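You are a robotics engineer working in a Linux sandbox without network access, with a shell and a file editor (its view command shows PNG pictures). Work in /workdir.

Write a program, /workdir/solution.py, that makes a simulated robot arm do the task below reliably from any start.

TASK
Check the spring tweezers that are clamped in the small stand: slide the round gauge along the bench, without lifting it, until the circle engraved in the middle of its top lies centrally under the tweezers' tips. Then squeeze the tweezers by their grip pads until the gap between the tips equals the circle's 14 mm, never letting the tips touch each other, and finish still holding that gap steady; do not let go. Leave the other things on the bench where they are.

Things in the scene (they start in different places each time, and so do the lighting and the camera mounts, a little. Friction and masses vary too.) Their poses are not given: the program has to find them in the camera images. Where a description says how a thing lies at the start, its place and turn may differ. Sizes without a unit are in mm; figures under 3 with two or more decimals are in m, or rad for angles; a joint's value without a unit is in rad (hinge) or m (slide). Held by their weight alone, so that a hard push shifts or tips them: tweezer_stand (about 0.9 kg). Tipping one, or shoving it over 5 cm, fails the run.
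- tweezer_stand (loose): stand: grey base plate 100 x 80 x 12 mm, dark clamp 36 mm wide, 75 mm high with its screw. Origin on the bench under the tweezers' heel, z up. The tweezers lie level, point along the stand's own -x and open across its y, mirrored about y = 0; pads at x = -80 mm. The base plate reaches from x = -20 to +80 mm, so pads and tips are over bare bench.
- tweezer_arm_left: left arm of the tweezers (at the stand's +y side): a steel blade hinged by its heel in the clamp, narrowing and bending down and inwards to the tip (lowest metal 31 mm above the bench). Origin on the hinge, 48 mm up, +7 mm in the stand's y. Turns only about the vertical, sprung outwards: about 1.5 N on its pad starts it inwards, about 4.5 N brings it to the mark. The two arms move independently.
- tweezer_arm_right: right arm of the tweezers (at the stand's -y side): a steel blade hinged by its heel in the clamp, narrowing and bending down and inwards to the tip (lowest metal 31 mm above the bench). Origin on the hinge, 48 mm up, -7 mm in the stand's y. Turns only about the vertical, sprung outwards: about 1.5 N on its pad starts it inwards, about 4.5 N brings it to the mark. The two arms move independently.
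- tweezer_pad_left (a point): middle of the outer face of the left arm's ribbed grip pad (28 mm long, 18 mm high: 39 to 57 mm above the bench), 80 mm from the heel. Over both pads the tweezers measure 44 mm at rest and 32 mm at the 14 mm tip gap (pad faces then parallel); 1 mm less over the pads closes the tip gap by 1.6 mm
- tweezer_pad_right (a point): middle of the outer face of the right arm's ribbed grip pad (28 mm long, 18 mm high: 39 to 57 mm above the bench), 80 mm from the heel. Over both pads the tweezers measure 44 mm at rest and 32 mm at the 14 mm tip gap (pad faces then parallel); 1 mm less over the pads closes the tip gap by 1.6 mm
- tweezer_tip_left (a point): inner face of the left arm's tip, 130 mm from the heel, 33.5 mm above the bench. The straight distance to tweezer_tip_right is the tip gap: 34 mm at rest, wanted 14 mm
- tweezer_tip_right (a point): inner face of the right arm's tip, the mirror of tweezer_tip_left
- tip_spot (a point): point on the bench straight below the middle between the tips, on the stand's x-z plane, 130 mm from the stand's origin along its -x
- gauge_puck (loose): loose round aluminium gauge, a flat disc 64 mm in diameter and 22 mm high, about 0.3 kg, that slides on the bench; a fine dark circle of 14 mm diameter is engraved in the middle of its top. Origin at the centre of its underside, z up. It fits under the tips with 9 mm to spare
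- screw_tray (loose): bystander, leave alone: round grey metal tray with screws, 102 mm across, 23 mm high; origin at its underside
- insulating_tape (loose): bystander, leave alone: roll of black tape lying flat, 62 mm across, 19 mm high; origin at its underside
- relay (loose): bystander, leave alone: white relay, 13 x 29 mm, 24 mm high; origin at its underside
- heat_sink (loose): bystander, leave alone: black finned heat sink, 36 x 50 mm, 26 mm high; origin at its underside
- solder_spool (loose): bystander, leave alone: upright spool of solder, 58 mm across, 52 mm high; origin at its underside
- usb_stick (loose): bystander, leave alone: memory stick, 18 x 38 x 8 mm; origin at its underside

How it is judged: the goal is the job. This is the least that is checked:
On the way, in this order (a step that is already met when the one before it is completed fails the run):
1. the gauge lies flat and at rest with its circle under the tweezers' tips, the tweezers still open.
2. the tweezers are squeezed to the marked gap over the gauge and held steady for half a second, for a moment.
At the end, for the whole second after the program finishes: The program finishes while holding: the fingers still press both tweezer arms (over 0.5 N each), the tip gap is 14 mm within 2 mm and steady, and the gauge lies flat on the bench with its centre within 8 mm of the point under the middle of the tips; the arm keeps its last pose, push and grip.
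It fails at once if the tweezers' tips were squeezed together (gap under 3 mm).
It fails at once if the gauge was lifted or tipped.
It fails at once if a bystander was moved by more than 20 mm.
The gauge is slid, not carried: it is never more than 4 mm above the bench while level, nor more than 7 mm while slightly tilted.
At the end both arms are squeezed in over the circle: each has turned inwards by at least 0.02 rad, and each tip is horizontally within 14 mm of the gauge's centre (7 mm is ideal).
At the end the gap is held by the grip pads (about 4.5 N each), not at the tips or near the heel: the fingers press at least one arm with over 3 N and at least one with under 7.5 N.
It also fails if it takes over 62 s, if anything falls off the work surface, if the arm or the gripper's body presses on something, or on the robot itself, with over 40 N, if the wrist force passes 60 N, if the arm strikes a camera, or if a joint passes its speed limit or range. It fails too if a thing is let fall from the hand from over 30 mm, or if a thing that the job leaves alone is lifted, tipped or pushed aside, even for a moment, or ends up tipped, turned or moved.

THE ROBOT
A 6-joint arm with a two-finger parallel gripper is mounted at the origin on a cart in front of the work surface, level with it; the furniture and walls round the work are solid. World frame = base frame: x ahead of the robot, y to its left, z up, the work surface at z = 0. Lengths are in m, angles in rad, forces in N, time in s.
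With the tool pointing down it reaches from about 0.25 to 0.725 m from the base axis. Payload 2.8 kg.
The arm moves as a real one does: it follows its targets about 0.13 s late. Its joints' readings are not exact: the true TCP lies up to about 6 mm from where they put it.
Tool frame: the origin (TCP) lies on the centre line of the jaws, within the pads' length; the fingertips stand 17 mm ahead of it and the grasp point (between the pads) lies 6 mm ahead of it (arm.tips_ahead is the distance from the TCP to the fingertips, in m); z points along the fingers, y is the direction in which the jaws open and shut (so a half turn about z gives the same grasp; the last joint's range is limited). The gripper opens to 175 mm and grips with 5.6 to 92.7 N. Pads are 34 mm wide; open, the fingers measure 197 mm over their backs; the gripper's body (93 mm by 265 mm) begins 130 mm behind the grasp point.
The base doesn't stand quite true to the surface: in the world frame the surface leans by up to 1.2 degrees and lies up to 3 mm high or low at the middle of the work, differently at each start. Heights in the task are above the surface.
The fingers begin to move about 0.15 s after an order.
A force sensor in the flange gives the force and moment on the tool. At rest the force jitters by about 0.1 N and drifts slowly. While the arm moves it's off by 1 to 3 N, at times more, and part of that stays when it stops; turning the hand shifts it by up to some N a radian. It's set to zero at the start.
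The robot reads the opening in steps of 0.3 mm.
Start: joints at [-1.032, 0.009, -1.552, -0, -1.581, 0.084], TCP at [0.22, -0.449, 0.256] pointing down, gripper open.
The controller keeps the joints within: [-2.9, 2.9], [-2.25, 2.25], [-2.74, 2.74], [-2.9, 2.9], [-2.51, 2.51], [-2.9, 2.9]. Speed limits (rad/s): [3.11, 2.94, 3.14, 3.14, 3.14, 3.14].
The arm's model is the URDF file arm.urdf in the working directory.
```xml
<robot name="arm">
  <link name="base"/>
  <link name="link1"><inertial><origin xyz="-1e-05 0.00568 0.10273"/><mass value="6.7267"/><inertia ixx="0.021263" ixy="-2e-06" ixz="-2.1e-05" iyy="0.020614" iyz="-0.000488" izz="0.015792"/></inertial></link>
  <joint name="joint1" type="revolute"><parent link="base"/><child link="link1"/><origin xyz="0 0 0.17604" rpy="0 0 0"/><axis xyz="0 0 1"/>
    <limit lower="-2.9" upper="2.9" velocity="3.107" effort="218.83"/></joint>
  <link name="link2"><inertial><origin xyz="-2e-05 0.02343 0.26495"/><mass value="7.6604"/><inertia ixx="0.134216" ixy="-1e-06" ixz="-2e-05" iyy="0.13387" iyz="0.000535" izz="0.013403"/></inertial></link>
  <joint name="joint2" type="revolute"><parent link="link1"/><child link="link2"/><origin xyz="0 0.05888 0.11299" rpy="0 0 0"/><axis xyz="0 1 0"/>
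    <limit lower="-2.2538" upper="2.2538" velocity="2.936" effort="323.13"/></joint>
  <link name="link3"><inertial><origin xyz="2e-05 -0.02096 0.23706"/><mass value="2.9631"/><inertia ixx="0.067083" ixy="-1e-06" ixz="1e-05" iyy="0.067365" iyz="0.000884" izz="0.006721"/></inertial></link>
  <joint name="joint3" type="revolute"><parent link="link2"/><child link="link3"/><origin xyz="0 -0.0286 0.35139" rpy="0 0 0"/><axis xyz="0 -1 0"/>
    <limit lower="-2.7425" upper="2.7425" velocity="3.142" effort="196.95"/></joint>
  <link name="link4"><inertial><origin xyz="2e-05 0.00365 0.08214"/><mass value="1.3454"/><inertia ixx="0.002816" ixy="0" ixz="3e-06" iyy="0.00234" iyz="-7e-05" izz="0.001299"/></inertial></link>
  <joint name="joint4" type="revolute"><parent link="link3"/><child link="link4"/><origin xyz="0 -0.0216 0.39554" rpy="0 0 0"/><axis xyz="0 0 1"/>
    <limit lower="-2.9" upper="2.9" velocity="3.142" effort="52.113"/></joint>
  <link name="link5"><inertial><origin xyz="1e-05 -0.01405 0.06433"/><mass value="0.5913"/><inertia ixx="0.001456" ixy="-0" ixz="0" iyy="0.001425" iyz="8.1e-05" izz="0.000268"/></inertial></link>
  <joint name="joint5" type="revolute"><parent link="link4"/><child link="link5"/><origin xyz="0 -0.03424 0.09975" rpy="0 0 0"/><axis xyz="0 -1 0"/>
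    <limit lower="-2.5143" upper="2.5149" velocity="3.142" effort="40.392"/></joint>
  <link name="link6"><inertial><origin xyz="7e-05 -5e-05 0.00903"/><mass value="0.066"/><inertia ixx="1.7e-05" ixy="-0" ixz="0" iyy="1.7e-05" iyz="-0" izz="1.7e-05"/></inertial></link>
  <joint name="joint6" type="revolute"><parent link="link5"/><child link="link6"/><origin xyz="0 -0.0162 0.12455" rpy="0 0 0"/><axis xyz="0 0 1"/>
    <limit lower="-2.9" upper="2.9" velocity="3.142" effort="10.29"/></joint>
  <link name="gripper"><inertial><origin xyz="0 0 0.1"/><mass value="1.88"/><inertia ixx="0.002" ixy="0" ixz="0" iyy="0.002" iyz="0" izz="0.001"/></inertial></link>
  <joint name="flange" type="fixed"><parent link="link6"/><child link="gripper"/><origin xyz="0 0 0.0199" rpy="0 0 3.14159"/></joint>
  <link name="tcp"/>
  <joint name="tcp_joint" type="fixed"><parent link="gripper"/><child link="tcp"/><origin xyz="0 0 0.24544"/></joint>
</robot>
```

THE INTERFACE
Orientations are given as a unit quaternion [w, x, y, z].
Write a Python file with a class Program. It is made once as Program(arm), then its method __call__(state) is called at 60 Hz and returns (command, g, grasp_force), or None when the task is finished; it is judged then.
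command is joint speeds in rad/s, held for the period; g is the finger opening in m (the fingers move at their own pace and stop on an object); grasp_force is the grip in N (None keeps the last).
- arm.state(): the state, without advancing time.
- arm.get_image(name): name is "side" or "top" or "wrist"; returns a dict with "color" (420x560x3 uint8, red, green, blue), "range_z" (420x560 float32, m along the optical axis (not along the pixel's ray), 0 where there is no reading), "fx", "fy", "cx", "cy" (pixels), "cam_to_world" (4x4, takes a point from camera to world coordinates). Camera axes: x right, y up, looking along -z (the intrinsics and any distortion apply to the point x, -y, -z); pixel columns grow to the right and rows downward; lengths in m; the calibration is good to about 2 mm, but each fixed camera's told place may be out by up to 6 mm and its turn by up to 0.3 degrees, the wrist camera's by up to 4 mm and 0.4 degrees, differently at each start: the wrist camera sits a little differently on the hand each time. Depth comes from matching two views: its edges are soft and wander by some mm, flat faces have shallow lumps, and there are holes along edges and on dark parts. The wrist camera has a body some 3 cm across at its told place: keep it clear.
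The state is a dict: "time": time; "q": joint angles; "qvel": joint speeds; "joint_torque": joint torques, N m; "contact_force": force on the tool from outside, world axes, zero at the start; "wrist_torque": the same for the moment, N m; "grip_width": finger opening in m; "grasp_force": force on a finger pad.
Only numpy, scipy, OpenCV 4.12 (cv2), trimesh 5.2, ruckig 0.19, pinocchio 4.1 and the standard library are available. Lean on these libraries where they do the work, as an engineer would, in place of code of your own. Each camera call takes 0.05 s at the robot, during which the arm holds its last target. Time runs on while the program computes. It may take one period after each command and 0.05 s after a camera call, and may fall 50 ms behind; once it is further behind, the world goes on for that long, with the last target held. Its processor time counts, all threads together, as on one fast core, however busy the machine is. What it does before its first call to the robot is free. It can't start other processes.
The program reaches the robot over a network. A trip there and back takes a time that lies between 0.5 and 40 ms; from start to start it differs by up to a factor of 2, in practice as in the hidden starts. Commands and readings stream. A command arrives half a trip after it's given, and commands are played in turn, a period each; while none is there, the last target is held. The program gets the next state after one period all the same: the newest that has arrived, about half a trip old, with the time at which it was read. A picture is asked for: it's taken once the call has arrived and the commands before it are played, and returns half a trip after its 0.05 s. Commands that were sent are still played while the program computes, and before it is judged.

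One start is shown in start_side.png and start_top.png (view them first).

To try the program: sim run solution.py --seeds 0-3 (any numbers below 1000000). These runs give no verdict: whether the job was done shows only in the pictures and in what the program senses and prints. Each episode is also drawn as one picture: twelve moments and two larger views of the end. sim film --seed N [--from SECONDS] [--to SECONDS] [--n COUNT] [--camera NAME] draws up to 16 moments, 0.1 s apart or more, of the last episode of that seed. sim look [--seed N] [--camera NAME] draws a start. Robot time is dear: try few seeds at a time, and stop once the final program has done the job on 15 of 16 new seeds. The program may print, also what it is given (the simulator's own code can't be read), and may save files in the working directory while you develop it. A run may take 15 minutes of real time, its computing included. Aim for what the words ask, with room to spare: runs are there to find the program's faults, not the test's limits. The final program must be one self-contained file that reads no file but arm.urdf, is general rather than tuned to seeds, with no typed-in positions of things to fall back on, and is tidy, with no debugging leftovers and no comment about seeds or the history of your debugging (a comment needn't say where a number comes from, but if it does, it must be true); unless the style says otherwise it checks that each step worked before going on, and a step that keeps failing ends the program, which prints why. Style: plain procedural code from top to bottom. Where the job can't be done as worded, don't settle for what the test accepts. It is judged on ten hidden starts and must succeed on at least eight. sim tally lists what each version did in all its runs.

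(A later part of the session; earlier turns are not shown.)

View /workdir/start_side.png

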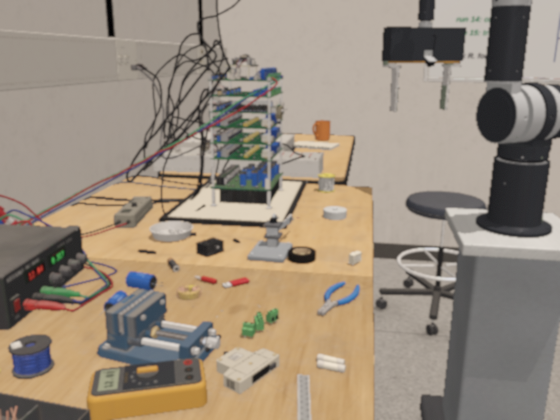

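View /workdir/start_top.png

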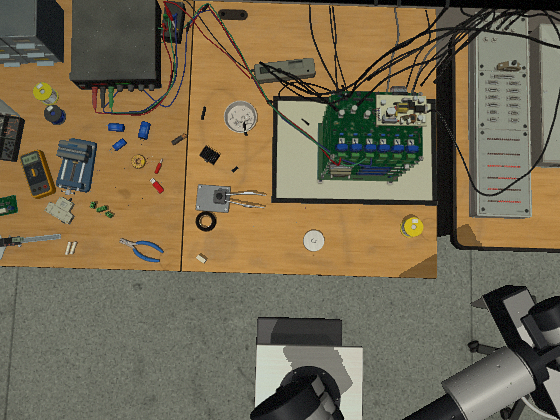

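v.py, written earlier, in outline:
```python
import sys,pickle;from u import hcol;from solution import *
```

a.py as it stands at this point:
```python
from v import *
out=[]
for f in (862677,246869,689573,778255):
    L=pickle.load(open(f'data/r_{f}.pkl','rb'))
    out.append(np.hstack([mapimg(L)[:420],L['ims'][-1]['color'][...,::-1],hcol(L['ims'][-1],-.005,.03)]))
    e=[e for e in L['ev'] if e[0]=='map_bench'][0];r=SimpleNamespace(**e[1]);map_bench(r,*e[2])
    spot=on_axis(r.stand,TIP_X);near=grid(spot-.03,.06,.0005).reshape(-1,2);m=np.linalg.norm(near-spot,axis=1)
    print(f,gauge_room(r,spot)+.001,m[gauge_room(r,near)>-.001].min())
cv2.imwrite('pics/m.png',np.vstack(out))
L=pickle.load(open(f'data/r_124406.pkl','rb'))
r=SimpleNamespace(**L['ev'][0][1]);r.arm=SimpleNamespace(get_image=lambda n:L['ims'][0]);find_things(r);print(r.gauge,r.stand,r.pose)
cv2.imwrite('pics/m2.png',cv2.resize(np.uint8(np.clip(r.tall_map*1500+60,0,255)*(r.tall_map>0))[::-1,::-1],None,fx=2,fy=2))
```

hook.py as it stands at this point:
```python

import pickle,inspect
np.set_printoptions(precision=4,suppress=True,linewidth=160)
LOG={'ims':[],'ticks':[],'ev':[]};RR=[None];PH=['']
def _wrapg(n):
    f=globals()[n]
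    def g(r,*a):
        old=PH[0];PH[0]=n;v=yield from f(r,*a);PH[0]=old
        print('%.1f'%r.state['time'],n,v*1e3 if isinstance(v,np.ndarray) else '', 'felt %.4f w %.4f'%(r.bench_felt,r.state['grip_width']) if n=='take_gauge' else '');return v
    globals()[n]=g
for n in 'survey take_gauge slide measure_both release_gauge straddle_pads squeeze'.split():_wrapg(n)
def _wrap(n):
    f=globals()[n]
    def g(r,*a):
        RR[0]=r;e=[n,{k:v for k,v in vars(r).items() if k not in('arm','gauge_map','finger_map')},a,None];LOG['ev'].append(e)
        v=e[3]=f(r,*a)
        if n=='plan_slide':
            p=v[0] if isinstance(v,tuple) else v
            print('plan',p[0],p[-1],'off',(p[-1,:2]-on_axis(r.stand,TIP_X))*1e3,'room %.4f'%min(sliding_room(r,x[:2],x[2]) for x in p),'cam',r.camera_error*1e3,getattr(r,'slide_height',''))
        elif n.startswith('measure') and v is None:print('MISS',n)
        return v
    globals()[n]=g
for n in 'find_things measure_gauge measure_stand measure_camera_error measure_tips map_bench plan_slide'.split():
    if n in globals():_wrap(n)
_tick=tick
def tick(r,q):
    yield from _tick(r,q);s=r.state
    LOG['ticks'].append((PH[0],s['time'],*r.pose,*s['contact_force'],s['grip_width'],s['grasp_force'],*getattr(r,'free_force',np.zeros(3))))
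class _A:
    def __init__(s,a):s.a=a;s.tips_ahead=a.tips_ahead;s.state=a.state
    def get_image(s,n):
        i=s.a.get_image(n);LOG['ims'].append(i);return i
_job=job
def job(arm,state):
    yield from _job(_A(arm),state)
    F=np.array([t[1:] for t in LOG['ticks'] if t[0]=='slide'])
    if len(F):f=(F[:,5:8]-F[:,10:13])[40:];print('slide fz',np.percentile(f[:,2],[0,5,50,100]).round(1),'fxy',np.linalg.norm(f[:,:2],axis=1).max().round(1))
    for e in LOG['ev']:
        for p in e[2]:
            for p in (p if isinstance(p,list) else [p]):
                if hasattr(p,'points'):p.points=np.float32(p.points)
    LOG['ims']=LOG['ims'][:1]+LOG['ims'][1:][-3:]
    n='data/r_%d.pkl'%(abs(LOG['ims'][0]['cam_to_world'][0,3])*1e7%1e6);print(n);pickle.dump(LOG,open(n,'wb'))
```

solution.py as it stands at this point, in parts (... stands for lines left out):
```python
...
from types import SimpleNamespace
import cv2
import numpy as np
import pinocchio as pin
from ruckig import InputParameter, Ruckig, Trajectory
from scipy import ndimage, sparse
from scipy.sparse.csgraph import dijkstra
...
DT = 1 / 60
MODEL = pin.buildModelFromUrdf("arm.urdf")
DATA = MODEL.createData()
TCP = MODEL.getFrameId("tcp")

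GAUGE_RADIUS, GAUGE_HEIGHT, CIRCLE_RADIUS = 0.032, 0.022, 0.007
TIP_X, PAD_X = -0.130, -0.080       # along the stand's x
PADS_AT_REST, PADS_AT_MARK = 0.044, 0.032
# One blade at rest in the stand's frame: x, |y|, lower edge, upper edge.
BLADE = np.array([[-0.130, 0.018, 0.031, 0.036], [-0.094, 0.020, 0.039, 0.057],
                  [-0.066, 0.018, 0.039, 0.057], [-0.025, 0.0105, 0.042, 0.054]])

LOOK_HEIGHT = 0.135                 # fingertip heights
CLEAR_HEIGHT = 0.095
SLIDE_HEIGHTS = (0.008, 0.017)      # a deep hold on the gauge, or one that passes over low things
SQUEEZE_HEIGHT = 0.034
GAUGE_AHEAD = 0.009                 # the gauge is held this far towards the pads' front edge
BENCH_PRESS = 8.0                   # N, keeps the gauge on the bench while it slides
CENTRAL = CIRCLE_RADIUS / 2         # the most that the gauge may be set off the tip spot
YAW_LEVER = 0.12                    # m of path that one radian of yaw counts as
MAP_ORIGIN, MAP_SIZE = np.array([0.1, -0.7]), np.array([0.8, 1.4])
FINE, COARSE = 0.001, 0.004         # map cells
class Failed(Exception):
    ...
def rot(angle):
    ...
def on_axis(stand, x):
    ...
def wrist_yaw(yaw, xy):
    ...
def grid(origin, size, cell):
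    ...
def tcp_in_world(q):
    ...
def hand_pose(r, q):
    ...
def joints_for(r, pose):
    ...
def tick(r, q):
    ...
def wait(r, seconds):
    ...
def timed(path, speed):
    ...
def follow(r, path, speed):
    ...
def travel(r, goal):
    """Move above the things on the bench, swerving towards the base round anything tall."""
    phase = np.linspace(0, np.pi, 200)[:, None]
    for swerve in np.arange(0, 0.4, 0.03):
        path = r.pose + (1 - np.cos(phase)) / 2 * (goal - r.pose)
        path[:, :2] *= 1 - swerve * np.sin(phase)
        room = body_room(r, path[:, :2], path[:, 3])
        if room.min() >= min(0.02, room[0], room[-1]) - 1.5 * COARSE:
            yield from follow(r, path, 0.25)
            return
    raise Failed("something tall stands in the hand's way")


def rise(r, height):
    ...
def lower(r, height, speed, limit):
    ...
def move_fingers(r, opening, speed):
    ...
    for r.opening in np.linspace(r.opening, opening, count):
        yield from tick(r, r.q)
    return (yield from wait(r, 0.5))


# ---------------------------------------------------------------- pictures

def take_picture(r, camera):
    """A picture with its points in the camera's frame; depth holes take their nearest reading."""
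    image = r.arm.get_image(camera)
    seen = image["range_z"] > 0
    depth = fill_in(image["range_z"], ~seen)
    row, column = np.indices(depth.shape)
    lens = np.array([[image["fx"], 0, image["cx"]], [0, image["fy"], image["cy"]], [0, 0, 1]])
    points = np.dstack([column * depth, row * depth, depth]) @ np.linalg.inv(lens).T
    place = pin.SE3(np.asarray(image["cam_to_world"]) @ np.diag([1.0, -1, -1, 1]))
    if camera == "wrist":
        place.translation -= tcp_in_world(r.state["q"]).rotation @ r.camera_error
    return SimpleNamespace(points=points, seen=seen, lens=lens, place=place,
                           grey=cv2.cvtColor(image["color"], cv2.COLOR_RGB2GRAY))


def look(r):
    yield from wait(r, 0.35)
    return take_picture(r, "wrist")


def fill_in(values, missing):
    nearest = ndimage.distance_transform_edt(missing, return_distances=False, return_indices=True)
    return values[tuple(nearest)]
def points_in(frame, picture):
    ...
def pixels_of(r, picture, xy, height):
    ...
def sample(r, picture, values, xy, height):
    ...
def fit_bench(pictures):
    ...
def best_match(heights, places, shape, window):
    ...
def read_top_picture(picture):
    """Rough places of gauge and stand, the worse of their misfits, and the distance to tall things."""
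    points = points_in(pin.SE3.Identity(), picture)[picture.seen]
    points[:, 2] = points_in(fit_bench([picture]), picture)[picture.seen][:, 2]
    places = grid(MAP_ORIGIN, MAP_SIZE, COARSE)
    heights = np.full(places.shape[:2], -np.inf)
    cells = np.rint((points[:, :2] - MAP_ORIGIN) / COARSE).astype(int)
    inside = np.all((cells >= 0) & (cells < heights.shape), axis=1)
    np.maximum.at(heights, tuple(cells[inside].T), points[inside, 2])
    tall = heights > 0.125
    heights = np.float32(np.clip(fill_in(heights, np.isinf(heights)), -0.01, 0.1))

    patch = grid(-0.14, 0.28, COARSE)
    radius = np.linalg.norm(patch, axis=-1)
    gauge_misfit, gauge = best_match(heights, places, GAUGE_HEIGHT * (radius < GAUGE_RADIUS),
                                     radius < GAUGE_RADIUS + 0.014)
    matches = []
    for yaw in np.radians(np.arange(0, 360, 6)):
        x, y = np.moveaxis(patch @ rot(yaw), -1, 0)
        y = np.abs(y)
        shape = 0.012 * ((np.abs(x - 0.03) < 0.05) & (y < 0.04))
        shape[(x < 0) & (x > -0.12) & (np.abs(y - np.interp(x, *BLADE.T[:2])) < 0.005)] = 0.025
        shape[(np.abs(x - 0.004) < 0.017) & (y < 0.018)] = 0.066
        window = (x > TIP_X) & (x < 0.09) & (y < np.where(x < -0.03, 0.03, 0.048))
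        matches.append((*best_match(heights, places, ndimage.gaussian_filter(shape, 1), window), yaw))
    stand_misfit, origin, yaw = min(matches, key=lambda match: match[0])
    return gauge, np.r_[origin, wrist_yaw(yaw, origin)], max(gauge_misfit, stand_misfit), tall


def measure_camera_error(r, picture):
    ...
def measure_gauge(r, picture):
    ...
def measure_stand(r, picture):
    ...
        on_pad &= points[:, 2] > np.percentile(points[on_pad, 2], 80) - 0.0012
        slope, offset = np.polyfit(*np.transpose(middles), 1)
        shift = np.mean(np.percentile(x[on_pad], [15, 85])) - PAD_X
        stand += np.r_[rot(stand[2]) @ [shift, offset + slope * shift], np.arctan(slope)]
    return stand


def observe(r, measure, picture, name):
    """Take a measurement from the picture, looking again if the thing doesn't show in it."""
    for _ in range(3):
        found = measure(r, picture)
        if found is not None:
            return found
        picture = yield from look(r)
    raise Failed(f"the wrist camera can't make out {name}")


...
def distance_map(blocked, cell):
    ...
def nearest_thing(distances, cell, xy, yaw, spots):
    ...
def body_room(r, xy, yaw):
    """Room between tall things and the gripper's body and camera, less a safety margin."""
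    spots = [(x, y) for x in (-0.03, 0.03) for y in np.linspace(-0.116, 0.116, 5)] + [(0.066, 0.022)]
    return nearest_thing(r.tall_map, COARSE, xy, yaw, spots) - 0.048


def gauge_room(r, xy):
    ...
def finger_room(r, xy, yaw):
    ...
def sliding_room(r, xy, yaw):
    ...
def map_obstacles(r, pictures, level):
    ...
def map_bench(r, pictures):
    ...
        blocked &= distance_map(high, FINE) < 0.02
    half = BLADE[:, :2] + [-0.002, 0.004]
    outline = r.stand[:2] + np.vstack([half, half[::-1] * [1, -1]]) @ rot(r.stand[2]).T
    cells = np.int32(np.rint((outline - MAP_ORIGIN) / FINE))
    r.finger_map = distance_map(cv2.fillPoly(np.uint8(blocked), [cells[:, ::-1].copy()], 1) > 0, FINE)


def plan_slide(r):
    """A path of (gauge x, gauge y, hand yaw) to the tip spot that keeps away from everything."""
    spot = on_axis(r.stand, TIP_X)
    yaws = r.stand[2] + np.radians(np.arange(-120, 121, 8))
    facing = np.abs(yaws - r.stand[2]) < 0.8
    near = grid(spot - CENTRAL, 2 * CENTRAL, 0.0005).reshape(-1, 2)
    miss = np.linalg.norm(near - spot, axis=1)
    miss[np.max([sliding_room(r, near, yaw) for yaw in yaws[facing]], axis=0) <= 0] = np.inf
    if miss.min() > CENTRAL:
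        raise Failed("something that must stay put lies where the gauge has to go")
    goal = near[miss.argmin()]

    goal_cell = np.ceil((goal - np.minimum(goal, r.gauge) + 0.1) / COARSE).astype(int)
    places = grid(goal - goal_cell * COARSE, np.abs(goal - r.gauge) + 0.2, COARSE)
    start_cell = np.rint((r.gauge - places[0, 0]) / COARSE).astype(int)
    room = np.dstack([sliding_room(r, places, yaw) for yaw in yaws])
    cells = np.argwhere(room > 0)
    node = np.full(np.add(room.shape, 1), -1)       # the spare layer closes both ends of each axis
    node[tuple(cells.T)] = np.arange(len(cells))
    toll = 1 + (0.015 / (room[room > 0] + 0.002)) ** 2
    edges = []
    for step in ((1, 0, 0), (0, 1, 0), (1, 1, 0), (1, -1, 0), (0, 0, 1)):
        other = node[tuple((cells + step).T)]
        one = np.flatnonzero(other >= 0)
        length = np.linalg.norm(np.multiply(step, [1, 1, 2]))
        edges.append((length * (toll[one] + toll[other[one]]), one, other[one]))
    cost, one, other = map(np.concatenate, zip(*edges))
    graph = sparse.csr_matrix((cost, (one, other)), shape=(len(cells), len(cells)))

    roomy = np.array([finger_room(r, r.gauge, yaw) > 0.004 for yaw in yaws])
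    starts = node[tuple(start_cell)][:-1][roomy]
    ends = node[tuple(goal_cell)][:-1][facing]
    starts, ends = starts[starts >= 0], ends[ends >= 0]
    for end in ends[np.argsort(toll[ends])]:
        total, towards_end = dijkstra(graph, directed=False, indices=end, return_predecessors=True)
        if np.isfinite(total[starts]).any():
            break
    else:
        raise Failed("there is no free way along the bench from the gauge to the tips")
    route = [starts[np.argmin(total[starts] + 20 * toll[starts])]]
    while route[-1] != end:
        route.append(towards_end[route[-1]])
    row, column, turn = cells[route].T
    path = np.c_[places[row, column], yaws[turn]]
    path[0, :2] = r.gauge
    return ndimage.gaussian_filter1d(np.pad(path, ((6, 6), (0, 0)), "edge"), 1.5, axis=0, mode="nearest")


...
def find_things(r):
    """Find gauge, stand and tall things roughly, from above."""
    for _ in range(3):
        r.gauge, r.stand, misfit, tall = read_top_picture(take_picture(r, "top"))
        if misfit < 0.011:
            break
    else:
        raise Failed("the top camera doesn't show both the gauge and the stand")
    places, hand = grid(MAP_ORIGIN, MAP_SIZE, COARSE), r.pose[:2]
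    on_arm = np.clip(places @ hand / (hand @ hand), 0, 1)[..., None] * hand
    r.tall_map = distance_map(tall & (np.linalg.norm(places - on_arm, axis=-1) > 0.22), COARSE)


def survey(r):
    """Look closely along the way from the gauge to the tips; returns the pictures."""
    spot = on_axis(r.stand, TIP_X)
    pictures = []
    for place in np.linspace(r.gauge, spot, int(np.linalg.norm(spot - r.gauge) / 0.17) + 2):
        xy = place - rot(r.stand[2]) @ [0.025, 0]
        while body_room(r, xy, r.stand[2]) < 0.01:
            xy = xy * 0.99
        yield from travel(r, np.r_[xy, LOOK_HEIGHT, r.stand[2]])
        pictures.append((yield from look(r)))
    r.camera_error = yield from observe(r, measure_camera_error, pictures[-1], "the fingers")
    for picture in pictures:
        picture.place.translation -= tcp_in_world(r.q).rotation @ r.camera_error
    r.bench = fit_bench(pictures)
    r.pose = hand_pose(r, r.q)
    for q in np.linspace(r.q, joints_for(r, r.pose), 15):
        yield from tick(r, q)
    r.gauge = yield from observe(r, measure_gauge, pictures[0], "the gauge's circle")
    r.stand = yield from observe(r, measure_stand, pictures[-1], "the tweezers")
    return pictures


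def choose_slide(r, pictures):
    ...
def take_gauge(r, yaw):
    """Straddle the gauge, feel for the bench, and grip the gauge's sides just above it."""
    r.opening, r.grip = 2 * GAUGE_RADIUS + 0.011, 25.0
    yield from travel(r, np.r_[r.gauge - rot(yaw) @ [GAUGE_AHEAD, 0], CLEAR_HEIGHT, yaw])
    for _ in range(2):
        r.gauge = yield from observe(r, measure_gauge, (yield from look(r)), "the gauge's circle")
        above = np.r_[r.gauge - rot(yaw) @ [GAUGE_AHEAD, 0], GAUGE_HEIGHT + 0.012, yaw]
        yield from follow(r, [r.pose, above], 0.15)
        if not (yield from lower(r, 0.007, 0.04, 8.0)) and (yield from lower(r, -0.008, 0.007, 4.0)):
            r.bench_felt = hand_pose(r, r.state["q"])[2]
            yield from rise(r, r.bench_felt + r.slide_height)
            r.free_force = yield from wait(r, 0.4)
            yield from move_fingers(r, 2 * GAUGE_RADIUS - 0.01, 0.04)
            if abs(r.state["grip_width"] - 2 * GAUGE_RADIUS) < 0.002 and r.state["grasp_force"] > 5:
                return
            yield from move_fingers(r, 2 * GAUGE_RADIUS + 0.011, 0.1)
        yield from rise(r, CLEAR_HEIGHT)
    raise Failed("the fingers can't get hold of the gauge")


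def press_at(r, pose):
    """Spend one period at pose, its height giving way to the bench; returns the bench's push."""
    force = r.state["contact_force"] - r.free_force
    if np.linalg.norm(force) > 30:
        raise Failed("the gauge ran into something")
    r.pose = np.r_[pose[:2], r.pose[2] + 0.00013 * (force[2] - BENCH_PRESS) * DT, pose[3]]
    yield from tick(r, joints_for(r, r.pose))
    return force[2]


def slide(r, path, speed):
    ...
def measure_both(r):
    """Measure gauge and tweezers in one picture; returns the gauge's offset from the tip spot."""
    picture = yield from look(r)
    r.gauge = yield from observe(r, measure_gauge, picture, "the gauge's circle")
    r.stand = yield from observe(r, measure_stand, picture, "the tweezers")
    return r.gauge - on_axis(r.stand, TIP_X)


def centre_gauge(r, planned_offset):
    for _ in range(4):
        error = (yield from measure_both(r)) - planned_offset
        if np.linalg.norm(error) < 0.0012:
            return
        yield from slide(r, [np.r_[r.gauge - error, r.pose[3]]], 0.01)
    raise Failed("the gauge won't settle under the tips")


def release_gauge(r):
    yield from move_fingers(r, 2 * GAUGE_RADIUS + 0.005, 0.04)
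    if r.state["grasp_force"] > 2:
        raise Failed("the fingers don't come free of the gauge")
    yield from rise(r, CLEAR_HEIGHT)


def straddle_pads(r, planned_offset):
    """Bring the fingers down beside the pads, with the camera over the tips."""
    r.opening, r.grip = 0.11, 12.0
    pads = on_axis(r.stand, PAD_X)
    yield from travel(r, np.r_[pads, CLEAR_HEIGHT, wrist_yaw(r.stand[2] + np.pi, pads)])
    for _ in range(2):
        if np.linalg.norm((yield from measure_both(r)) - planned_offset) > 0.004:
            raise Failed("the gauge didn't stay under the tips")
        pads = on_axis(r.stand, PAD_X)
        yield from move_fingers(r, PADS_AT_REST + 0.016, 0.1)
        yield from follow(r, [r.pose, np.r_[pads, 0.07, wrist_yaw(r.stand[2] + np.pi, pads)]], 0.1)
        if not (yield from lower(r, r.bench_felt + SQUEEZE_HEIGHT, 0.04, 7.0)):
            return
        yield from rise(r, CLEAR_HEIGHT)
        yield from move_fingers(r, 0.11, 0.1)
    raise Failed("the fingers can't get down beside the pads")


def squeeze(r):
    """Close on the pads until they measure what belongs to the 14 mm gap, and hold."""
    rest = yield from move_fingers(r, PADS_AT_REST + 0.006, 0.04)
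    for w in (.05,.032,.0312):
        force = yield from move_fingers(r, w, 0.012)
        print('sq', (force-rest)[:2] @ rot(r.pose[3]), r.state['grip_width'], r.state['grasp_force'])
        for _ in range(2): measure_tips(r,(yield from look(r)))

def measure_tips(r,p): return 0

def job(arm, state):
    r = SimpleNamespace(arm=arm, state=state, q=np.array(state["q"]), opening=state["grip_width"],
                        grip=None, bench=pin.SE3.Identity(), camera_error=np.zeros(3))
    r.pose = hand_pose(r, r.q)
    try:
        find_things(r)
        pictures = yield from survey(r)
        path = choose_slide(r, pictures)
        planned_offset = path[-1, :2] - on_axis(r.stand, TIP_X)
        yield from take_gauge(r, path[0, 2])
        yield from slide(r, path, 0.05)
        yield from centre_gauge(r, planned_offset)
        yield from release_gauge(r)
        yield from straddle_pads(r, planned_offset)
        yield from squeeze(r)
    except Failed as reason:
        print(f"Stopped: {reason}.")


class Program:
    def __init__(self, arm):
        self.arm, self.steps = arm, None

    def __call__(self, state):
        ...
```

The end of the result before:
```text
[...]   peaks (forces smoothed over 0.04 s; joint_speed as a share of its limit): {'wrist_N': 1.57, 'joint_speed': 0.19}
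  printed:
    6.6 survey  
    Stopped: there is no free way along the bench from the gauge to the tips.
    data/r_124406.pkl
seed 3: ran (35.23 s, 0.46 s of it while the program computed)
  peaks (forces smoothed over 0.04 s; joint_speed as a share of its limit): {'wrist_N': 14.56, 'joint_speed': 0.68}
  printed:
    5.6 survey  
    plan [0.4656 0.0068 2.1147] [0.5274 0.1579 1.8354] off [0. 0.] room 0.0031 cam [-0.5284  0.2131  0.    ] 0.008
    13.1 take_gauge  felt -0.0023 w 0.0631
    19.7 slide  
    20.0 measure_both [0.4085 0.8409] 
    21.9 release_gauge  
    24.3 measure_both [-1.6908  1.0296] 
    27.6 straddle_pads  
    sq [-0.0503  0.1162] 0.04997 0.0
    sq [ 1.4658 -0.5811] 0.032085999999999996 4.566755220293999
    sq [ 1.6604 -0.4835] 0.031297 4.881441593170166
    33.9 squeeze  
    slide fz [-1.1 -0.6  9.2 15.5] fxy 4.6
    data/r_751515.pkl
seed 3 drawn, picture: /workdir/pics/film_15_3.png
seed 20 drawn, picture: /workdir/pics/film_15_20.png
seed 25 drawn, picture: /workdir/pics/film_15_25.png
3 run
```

```bash
cd /workdir; cat > a.py <<'E'
from v import *
L=pickle.load(open(f'data/r_124406.pkl','rb'))
out=[np.hstack([mapimg(L)[:420],L['ims'][-1]['color'][...,::-1],hcol(L['ims'][-1],-.005,.03)])]
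for f in(931153,751515):
    L=pickle.load(open(f'data/r_{f}.pkl','rb'))
    T=np.array([t[1:] for t in L['ticks'] if t[0]=='slide']);im=np.zeros((260,1850,3),np.uint8)+255
    for y,c in(((T[:,7]-T[:,12])*10,(0,0,255)),((T[:,3]-T[:,3].min())*1e5,(255,0,0)),(T[:,4]*100,(0,160,0)),(T[:,0]*0,(0,0,0)),((T[:,1]-.45)*2000,(200,200,0))):
        cv2.polylines(im,[np.int32(np.c_[np.arange(len(T))*2.5,230-y])],0,c)
    out.append(im)
    g=[];h=[]
    for e in L['ev']:
        if e[0]=='measure_tips':
            r=SimpleNamespace(**e[1]);p=e[2][0];pl=r.gauge+grid(np.array([-.012,-.025]),[.04,.05],.05/300)@rot(r.stand[2]).T
            g.append(np.uint8(sample(r,p,p.grey,pl,.036)));h.append(np.uint8(np.clip((sample(r,p,points_in(r.bench,p)[...,2],pl,.036)-.015)/.035,0,1)*255))
    a=np.vstack([np.hstack(g),np.hstack(h)]);out.append(np.dstack([np.pad(a,((0,0),(0,1850-a.shape[1])))]*3))
cv2.imwrite('pics/m.png',np.vstack(out))
E
python a.py
```

View /workdir/pics/m.png

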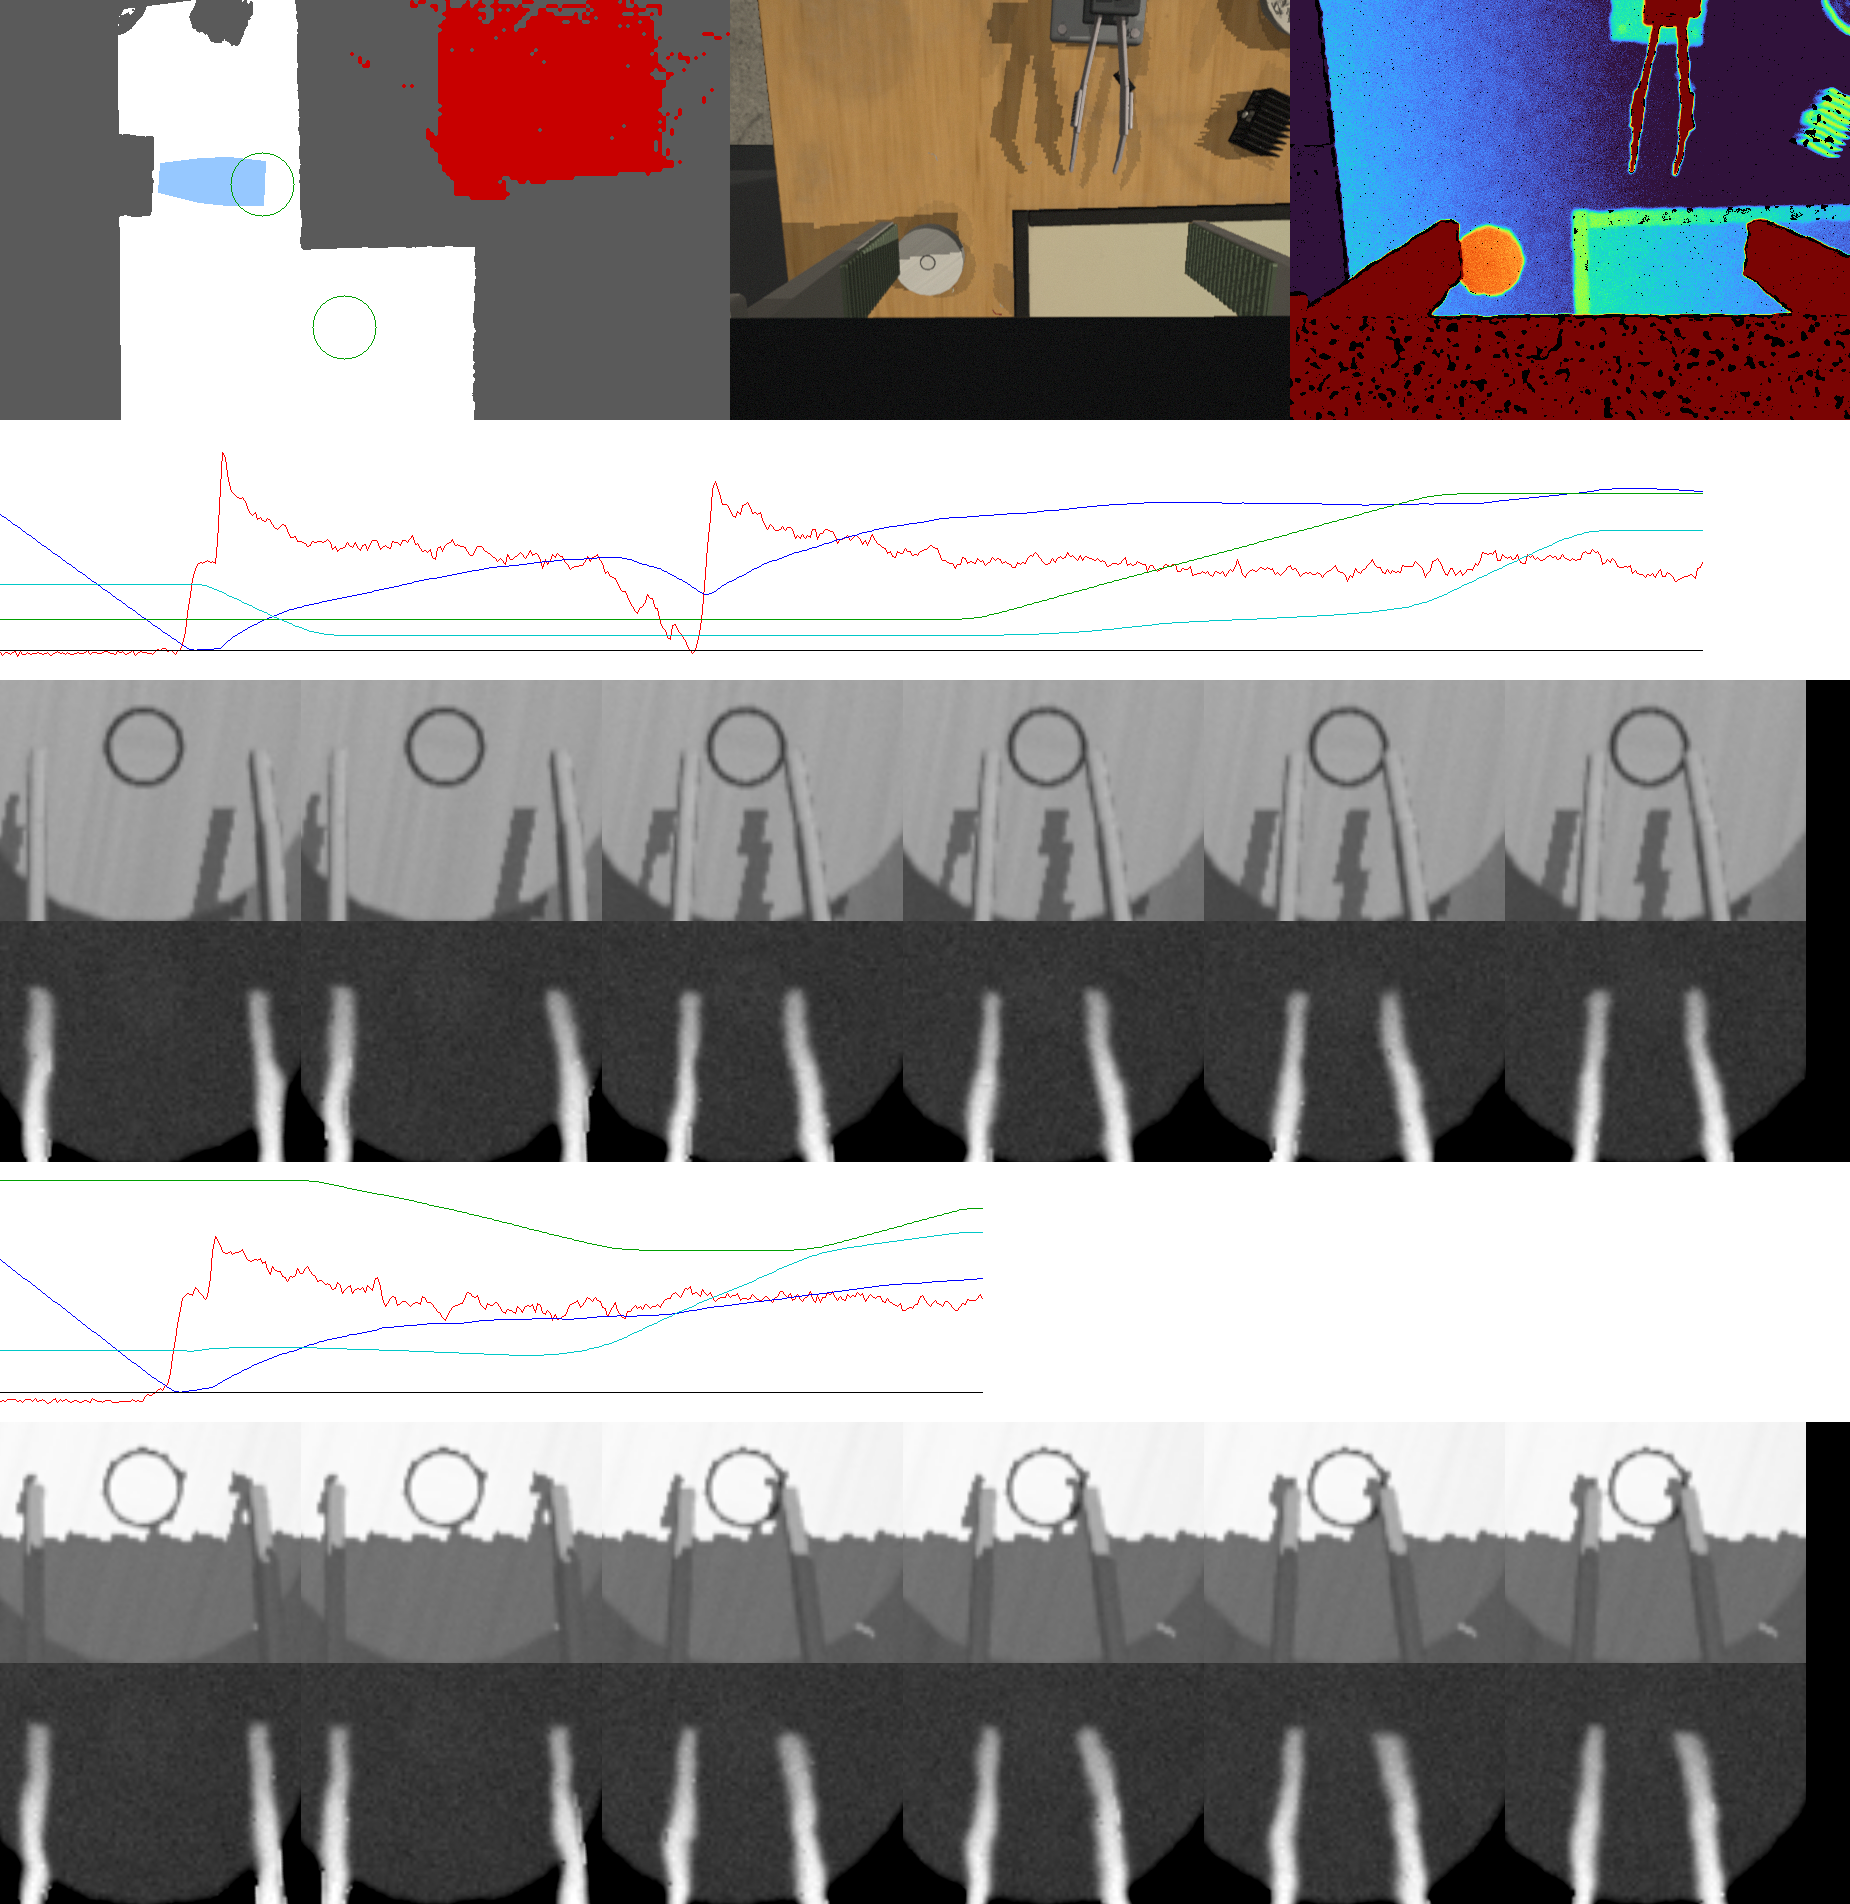

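```bash
cd /workdir; sed -i "s/=='map_bench'\]\[0\]/=='map_bench'][-1]/" v.py; cat > a.py <<'E'
from v import *
L=pickle.load(open(f'data/r_124406.pkl','rb'))
e=[e for e in L['ev'] if e[0]=='map_bench'][-1];r=SimpleNamespace(**e[1]);map_bench(r,*e[2])
hs=[cv2.applyColorMap(np.uint8(np.clip((points_in(r.bench,p)[...,2]+.004)/.024,0,1)*255),cv2.COLORMAP_TURBO) for p in e[2][0]]
cv2.imwrite('pics/m.png',np.hstack([mapimg(L)[:420]]+hs))
s=on_axis(r.stand,TIP_X)
for d in range(-48,1,8):
    y=r.stand[2]+np.radians(d);xy=s+np.array([[k,0] for k in np.arange(-.08,.001,.01)])
    print(d,(finger_room(r,xy,y)*1e3).round(),(body_room(r,xy-rot(y)@[.009,0],y)*1e3).round())
for p in e[2][0]:
    P=points_in(r.bench,p);k=(P[...,2]>.012)&(P[...,2]<.02)&(P[...,0]>.57)&(P[...,1]<.13);print(np.percentile(P[k][:,2],[25,50,75,95]))
E
python a.py
```

View /workdir/pics/m.png

```text
-48 [ 32.  25.  20.  18.  17.  17.  11.   1. -10.] [ 33.  29.  23.  20.  14.  11.   4.  -7. -13.]
-40 [26. 19. 15. 14. 13. 13. 12.  5. -5.] [ 34.  29.  25.  20.  16.  12.   4.  -2. -10.]
-32 [21. 13.  9.  8.  8.  8.  7.  7. -1.] [34. 29. 25. 21. 19. 15.  7.  1. -6.]
-24 [16.  8.  4.  3.  3.  3.  2.  2.  2.] [ 39.  35.  32.  30.  24.  12.   4.  -7. -14.]
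-16 [12.  3. -1. -2. -2. -3. -3. -1.  5.] [ 46.  42.  35.  24.  16.   6.  -1. -10. -16.]
-8 [10. -0. -6. -7. -7. -7. -8. -2.  7.] [ 52.  41.  34.  24.  18.   9.   4.  -5. -10.]
0 [ 10.  -0. -10. -10. -10. -10. -10.  -3.   7.] [51. 41. 35. 26. 21. 12.  7.  0. -3.]
[0.0131 0.0137 0.0143 0.0155]
[0.0137 0.0144 0.0151 0.0164]
[0.0137 0.0146 0.0152 0.0163]
```

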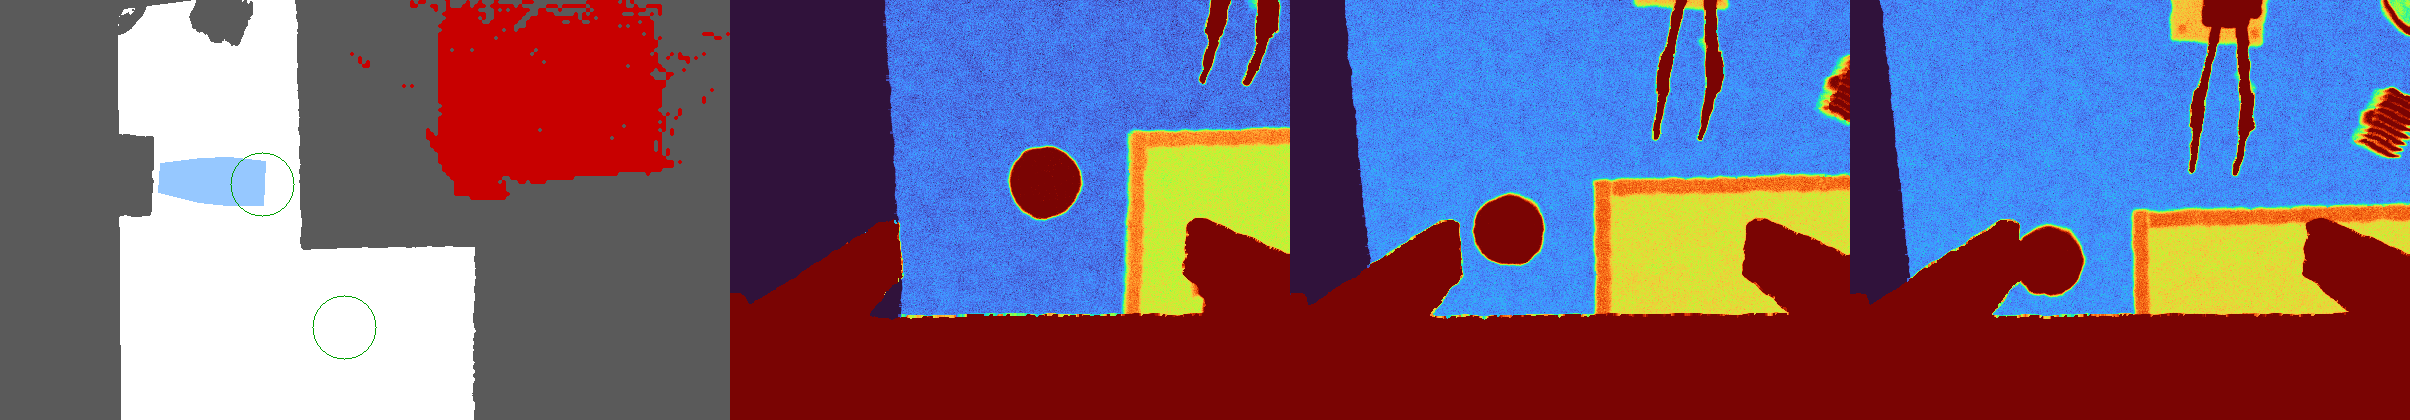

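```bash
cd /workdir; python - <<'E'
s=open('solution.py').read()
def rep(a,b):
    global s
    assert s.count(a)==1,a
    s=s.replace(a,b)
def between(a,b,t):
    global s
    s=s[:s.index(a)]+t+s[s.index(b):]
between('def take_picture','    row, column = np.indices(depth','''def take_picture(r, camera, frames):
    """A picture with its points in the camera's frame, their depth averaged over some frames."""
    images = [r.arm.get_image(camera) for _ in range(frames)]
    image, depths = images[-1], np.array([each["range_z"] for each in images])
    readings = np.count_nonzero(depths, axis=0)
    seen = readings > 0
    depth = fill_in(depths.sum(axis=0) / np.maximum(readings, 1), ~seen)
''')
rep('''def look(r):
    yield from wait(r, 0.35)
    return take_picture(r, "wrist")''','''def look(r, frames=3):
    yield from wait(r, 0.35)
    return take_picture(r, "wrist", frames)''')
rep('take_picture(r, "top")','take_picture(r, "top", 2)')
rep('''    tall = heights > 0.125
''','''    tall = heights > 0.135
    bright = np.zeros(heights.shape, bool)
    bright[tuple(cells[inside].T)] = picture.grey[picture.seen][inside] > 0.45 * np.median(picture.grey)
    bright = fill_in(bright, np.isinf(heights))
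''')
rep("best_match(heights, places, GAUGE_HEIGHT * (radius < GAUGE_RADIUS),\n                                     radius <","best_match(heights * bright, places, GAUGE_HEIGHT * (radius < GAUGE_RADIUS),\n                                     radius <")
rep("the worse of their misfits, and the distance to tall things","the worse of their misfits, and a map of tall things")
rep("spots) - 0.048","spots) - 0.035")
rep("body_room(r, xy, r.stand[2]) < 0.01","body_room(r, xy, r.stand[2]) < 0.025")
rep("min(0.02, room[0]","min(0.035, room[0]")
rep('''    r.gauge = yield from observe(r, measure_gauge, pictures[0], "the gauge's circle")
    r.stand = yield from observe(r, measure_stand, pictures[-1], "the tweezers")
''','''    rough = r.gauge + r.stand[:2]
    r.gauge = yield from observe(r, measure_gauge, pictures[0], "the gauge's circle")
    r.stand = yield from observe(r, measure_stand, pictures[-1], "the tweezers")
    top_camera_error = (rough - r.gauge - r.stand[:2]) / 2
    r.tall_map = ndimage.shift(r.tall_map, -top_camera_error / COARSE, order=1, mode="nearest")
''')
rep('def observe(','''def measure_tips(r, picture):
    """Each blade's y near its end, scaled so that a change is the travel of its tip, or None."""
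    local = grid([TIP_X + 0.003, -0.025], [0.015, 0.05], 0.00025)
    x, y = np.moveaxis(local, -1, 0)
    heights = sample(r, picture, points_in(r.bench, picture)[..., 2],
                     r.stand[:2] + local @ rot(r.stand[2]).T, np.interp(x, BLADE[:, 0], BLADE[:, 3]))
    blade = np.clip((heights - GAUGE_HEIGHT - 0.004) / 0.008, 0, 1)
    sides = [blade * (y < 0), blade * (y > 0)]
    if min(side.sum() for side in sides) < 200:
        return None
    return np.array([np.average(y, weights=side) for side in sides]) * TIP_X / x.mean()


def observe(''')
between('def plan_slide','    goal_cell =','''def resting_place(r, yaws):
    """The place nearest the tip spot that has room for the gauge, held at one of the yaws."""
    spot = on_axis(r.stand, TIP_X)
    near = grid(spot - CENTRAL, 2 * CENTRAL, 0.0005).reshape(-1, 2)
    miss = np.linalg.norm(near - spot, axis=1)
    miss[np.max([sliding_room(r, near, yaw) for yaw in yaws], axis=0) <= 0] = np.inf
    if miss.min() > CENTRAL:
        raise Failed("something that must stay put leaves no room to centre the gauge under the tips")
    return near[miss.argmin()]


def plan_slide(r):
    """A path of (gauge x, gauge y, hand yaw) to the tip spot that keeps away from everything."""
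    yaws = r.stand[2] + np.radians(np.arange(-120, 121, 8))
    facing = np.abs(yaws - r.stand[2]) < 0.8
    goal = resting_place(r, yaws[facing])
''')
rep("(0.015 / (room[room > 0] + 0.002))","(0.02 / (room[room > 0] + 0.002))")
rep('''    if np.linalg.norm(force) > 30:
''','''    r.drag = r.drag + (force[:2] - r.drag) * DT     # follows friction and the sensor's drift
    if np.linalg.norm(force[:2] - r.drag) > 16 or force[2] > 38:
        yield from tick(r, r.state["q"])
''')
rep('''            r.free_force = yield from wait(r, 0.4)
''','''            r.free_force, r.drag = (yield from wait(r, 0.4)), np.zeros(2)
''')
between('def centre_gauge','def release_gauge','''def centre_gauge(r):
    """Nudge the held gauge until the camera shows it under the tips."""
    for _ in range(4):
        if np.linalg.norm((yield from measure_both(r))) < 0.001:
            return
        goal = resting_place(r, [r.pose[3]])
        if np.linalg.norm(goal - r.gauge) < 0.0012:
            return
        yield from slide(r, [np.r_[goal, r.pose[3]]], 0.01)
    raise Failed("the gauge won't settle under the tips")


''')
rep("def straddle_pads(r, planned_offset)","def straddle_pads(r)")
rep("np.linalg.norm((yield from measure_both(r)) - planned_offset) > 0.004","np.linalg.norm((yield from measure_both(r))) > CENTRAL + 0.002")
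between('def squeeze','def job','''def squeeze(r):
    """Close on the pads, trim opening and centring by the camera, and hold."""
    yield from move_fingers(r, PADS_AT_REST + 0.01, 0.04)
    at_rest = yield from observe(r, measure_tips, (yield from look(r, 10)), "the open tips")
    opening = PADS_AT_MARK
    for _ in range(5):
        yield from move_fingers(r, opening, 0.015)
        moved = (yield from observe(r, measure_tips, (yield from look(r, 10)), "the tips")) - at_rest
        gap, aside = GAP_AT_REST + moved[1] - moved[0], moved.mean()
        if abs(gap - GAP_AT_MARK) < 0.0005 and abs(aside) < 0.001:
            break
        opening = np.clip(opening - (gap - GAP_AT_MARK) * PAD_X / TIP_X,
                          PADS_AT_MARK - 0.003, PADS_AT_MARK + 0.003)
        if abs(aside) > 0.0005:
            shift = rot(r.stand[2]) @ [0, -aside * PAD_X / TIP_X]
            yield from follow(r, [r.pose, r.pose + np.r_[shift, 0, 0]], 0.01)
    else:
        raise Failed(f"the tips won't settle at the mark (gap {gap * 1000:.1f} mm)")
    width = r.state["grip_width"]
    yield from wait(r, 1.0)
    if abs(r.state["grip_width"] - width) > 0.0004 or not 3 < r.state["grasp_force"] < 7.5:
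        raise Failed("the hold on the pads isn't steady")
    miss = np.linalg.norm(r.gauge - on_axis(r.stand, TIP_X) - rot(r.stand[2]) @ [0, aside])
    print(f"Holding a gap of {gap * 1000:.1f} mm with {r.state['grasp_force']:.1f} N, "
          f"{miss * 1000:.1f} mm from the circle's centre.")


''')
rep('''        planned_offset = path[-1, :2] - on_axis(r.stand, TIP_X)
''','')
rep("centre_gauge(r, planned_offset)","centre_gauge(r)");rep("straddle_pads(r, planned_offset)","straddle_pads(r)")
rep('''0.044, 0.032
''','''0.044, 0.032
GAP_AT_REST, GAP_AT_MARK = 0.034, 0.014
''')
open('solution.py','w').write(s)
s=open('hook.py').read()
rep("        return v\n    globals()[n]=g\nfor n in 'find","        elif n=='measure_tips':print('tips',v*1e3,'%.2f w %.1f f %.1f'%((v[1]-v[0])*1e3,r.state['grip_width']*1e3,r.state['grasp_force']))\n        return v\n    globals()[n]=g\nfor n in 'find")
rep("f=(F[:,5:8]-F[:,10:13])[40:];","f=(F[:,5:8]-F[:,10:13]);f=f[np.argmax(f[:,2]>4):];")
rep("take_gauge slide measure_both release_gauge straddle_pads squeeze","take_gauge slide measure_both")
open('hook.py','w').write(s)
E
cat solution.py hook.py > dev.py; sim run dev.py --seeds 25,16,34,11
```

```text
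seed 25: ran (8.67 s, 0.86 s of it while the program computed)
  peaks (forces smoothed over 0.04 s; joint_speed as a share of its limit): {'wrist_N': 1.57, 'joint_speed': 0.19}
  printed:
    7.1 survey  
    Stopped: there is no free way along the bench from the gauge to the tips.
    data/r_124406.pkl
seed 16: ran (38.57 s, 0.48 s of it while the program computed)
  peaks (forces smoothed over 0.04 s; joint_speed as a share of its limit): {'wrist_N': 17.04, 'joint_speed': 0.67}
  printed:
    6.9 survey  
    plan [ 0.4516 -0.0068  2.2128] [0.5054 0.2183 1.5147] off [0. 0.] room 0.0065 cam [-2.8747 -0.1822  0.    ] 0.008
    14.8 take_gauge  felt -0.0025 w 0.0634
    22.1 slide  
    22.4 measure_both [ 2.4297 -2.0163] 
    23.0 slide  
    23.4 measure_both [1.399 0.319] 
    23.8 slide  
    24.1 measure_both [-0.2947  0.2033] 
    28.5 measure_both [-5.2719  1.0034] 
    tips [-19.7099  20.7567] 40.47 w 53.9 f 0.0
    tips [-10.2927  10.4464] 20.74 w 32.1 f 4.6
    Holding a gap of 14.3 mm with 4.6 N, 5.8 mm from the circle's centre.
    slide fz [ 4.3  6.9  8.7 18.4] fxy 6.1
    data/r_847432.pkl
seed 34: ran (41.03 s, 0.52 s of it while the program computed)
  peaks (forces smoothed over 0.04 s; joint_speed as a share of its limit): {'wrist_N': 15.11, 'joint_speed': 0.66}
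  printed:
    7.2 survey  
    plan [0.4692 0.0472 1.9647] [0.4862 0.35   1.2666] off [0. 0.] room 0.0065 cam [-3.2427 -0.9196  0.    ] 0.008
    15.0 take_gauge  felt 0.0011 w 0.0634
    24.2 slide  
    24.5 measure_both [1.3867 0.0259] 
    24.9 slide  
    25.3 measure_both [ 0.4643 -0.0018] 
    29.6 measure_both [-1.1725  1.4181] 
    tips [-20.5029  20.4584] 40.96 w 53.9 f 0.0
    tips [-10.6633   9.6255] 20.29 w 32.1 f 4.6
    tips [-11.1478   9.8994] 21.05 w 32.6 f 4.3
    Holding a gap of 14.1 mm with 4.3 N, 2.4 mm from the circle's centre.
    slide fz [ 3.4  6.2  9.  16.4] fxy 4.1
    data/r_137795.pkl
seed 11: ran (44.08 s, 0.53 s of it while the program computed)
  peaks (forces smoothed over 0.04 s; joint_speed as a share of its limit): {'wrist_N': 15.32, 'joint_speed': 0.67}
  printed:
    8.3 survey  
    plan [ 0.4296 -0.1468  2.3384] [0.5794 0.2078 1.6403] off [0. 0.] room 0.0075 cam [-3.8009  1.8059  0.    ] 0.008
    16.3 take_gauge  felt 0.0019 w 0.0631
    27.8 slide  
    28.1 measure_both [ 2.663  -0.6788] 
    28.7 slide  
    29.0 measure_both [ 1.2516 -0.0367] 
    29.4 slide  
    29.8 measure_both [-0.404   0.0686] 
    34.1 measure_both [-4.8295  0.6434] 
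    tips [-20.5966  20.5148] 41.11 w 53.9 f 0.0
    tips [-10.202  10.658] 20.86 w 32.1 f 4.5
    Holding a gap of 13.7 mm with 4.5 N, 4.6 mm from the circle's centre.
    slide fz [ 4.4  6.9  8.1 17. ] fxy 4.9
    data/r_708586.pkl
seed 11 drawn, picture: /workdir/pics/film_19_11.png
seed 16 drawn, picture: /workdir/pics/film_19_16.png
seed 25 drawn, picture: /workdir/pics/film_19_25.png
seed 34 drawn, picture: /workdir/pics/film_19_34.png
4 run
```

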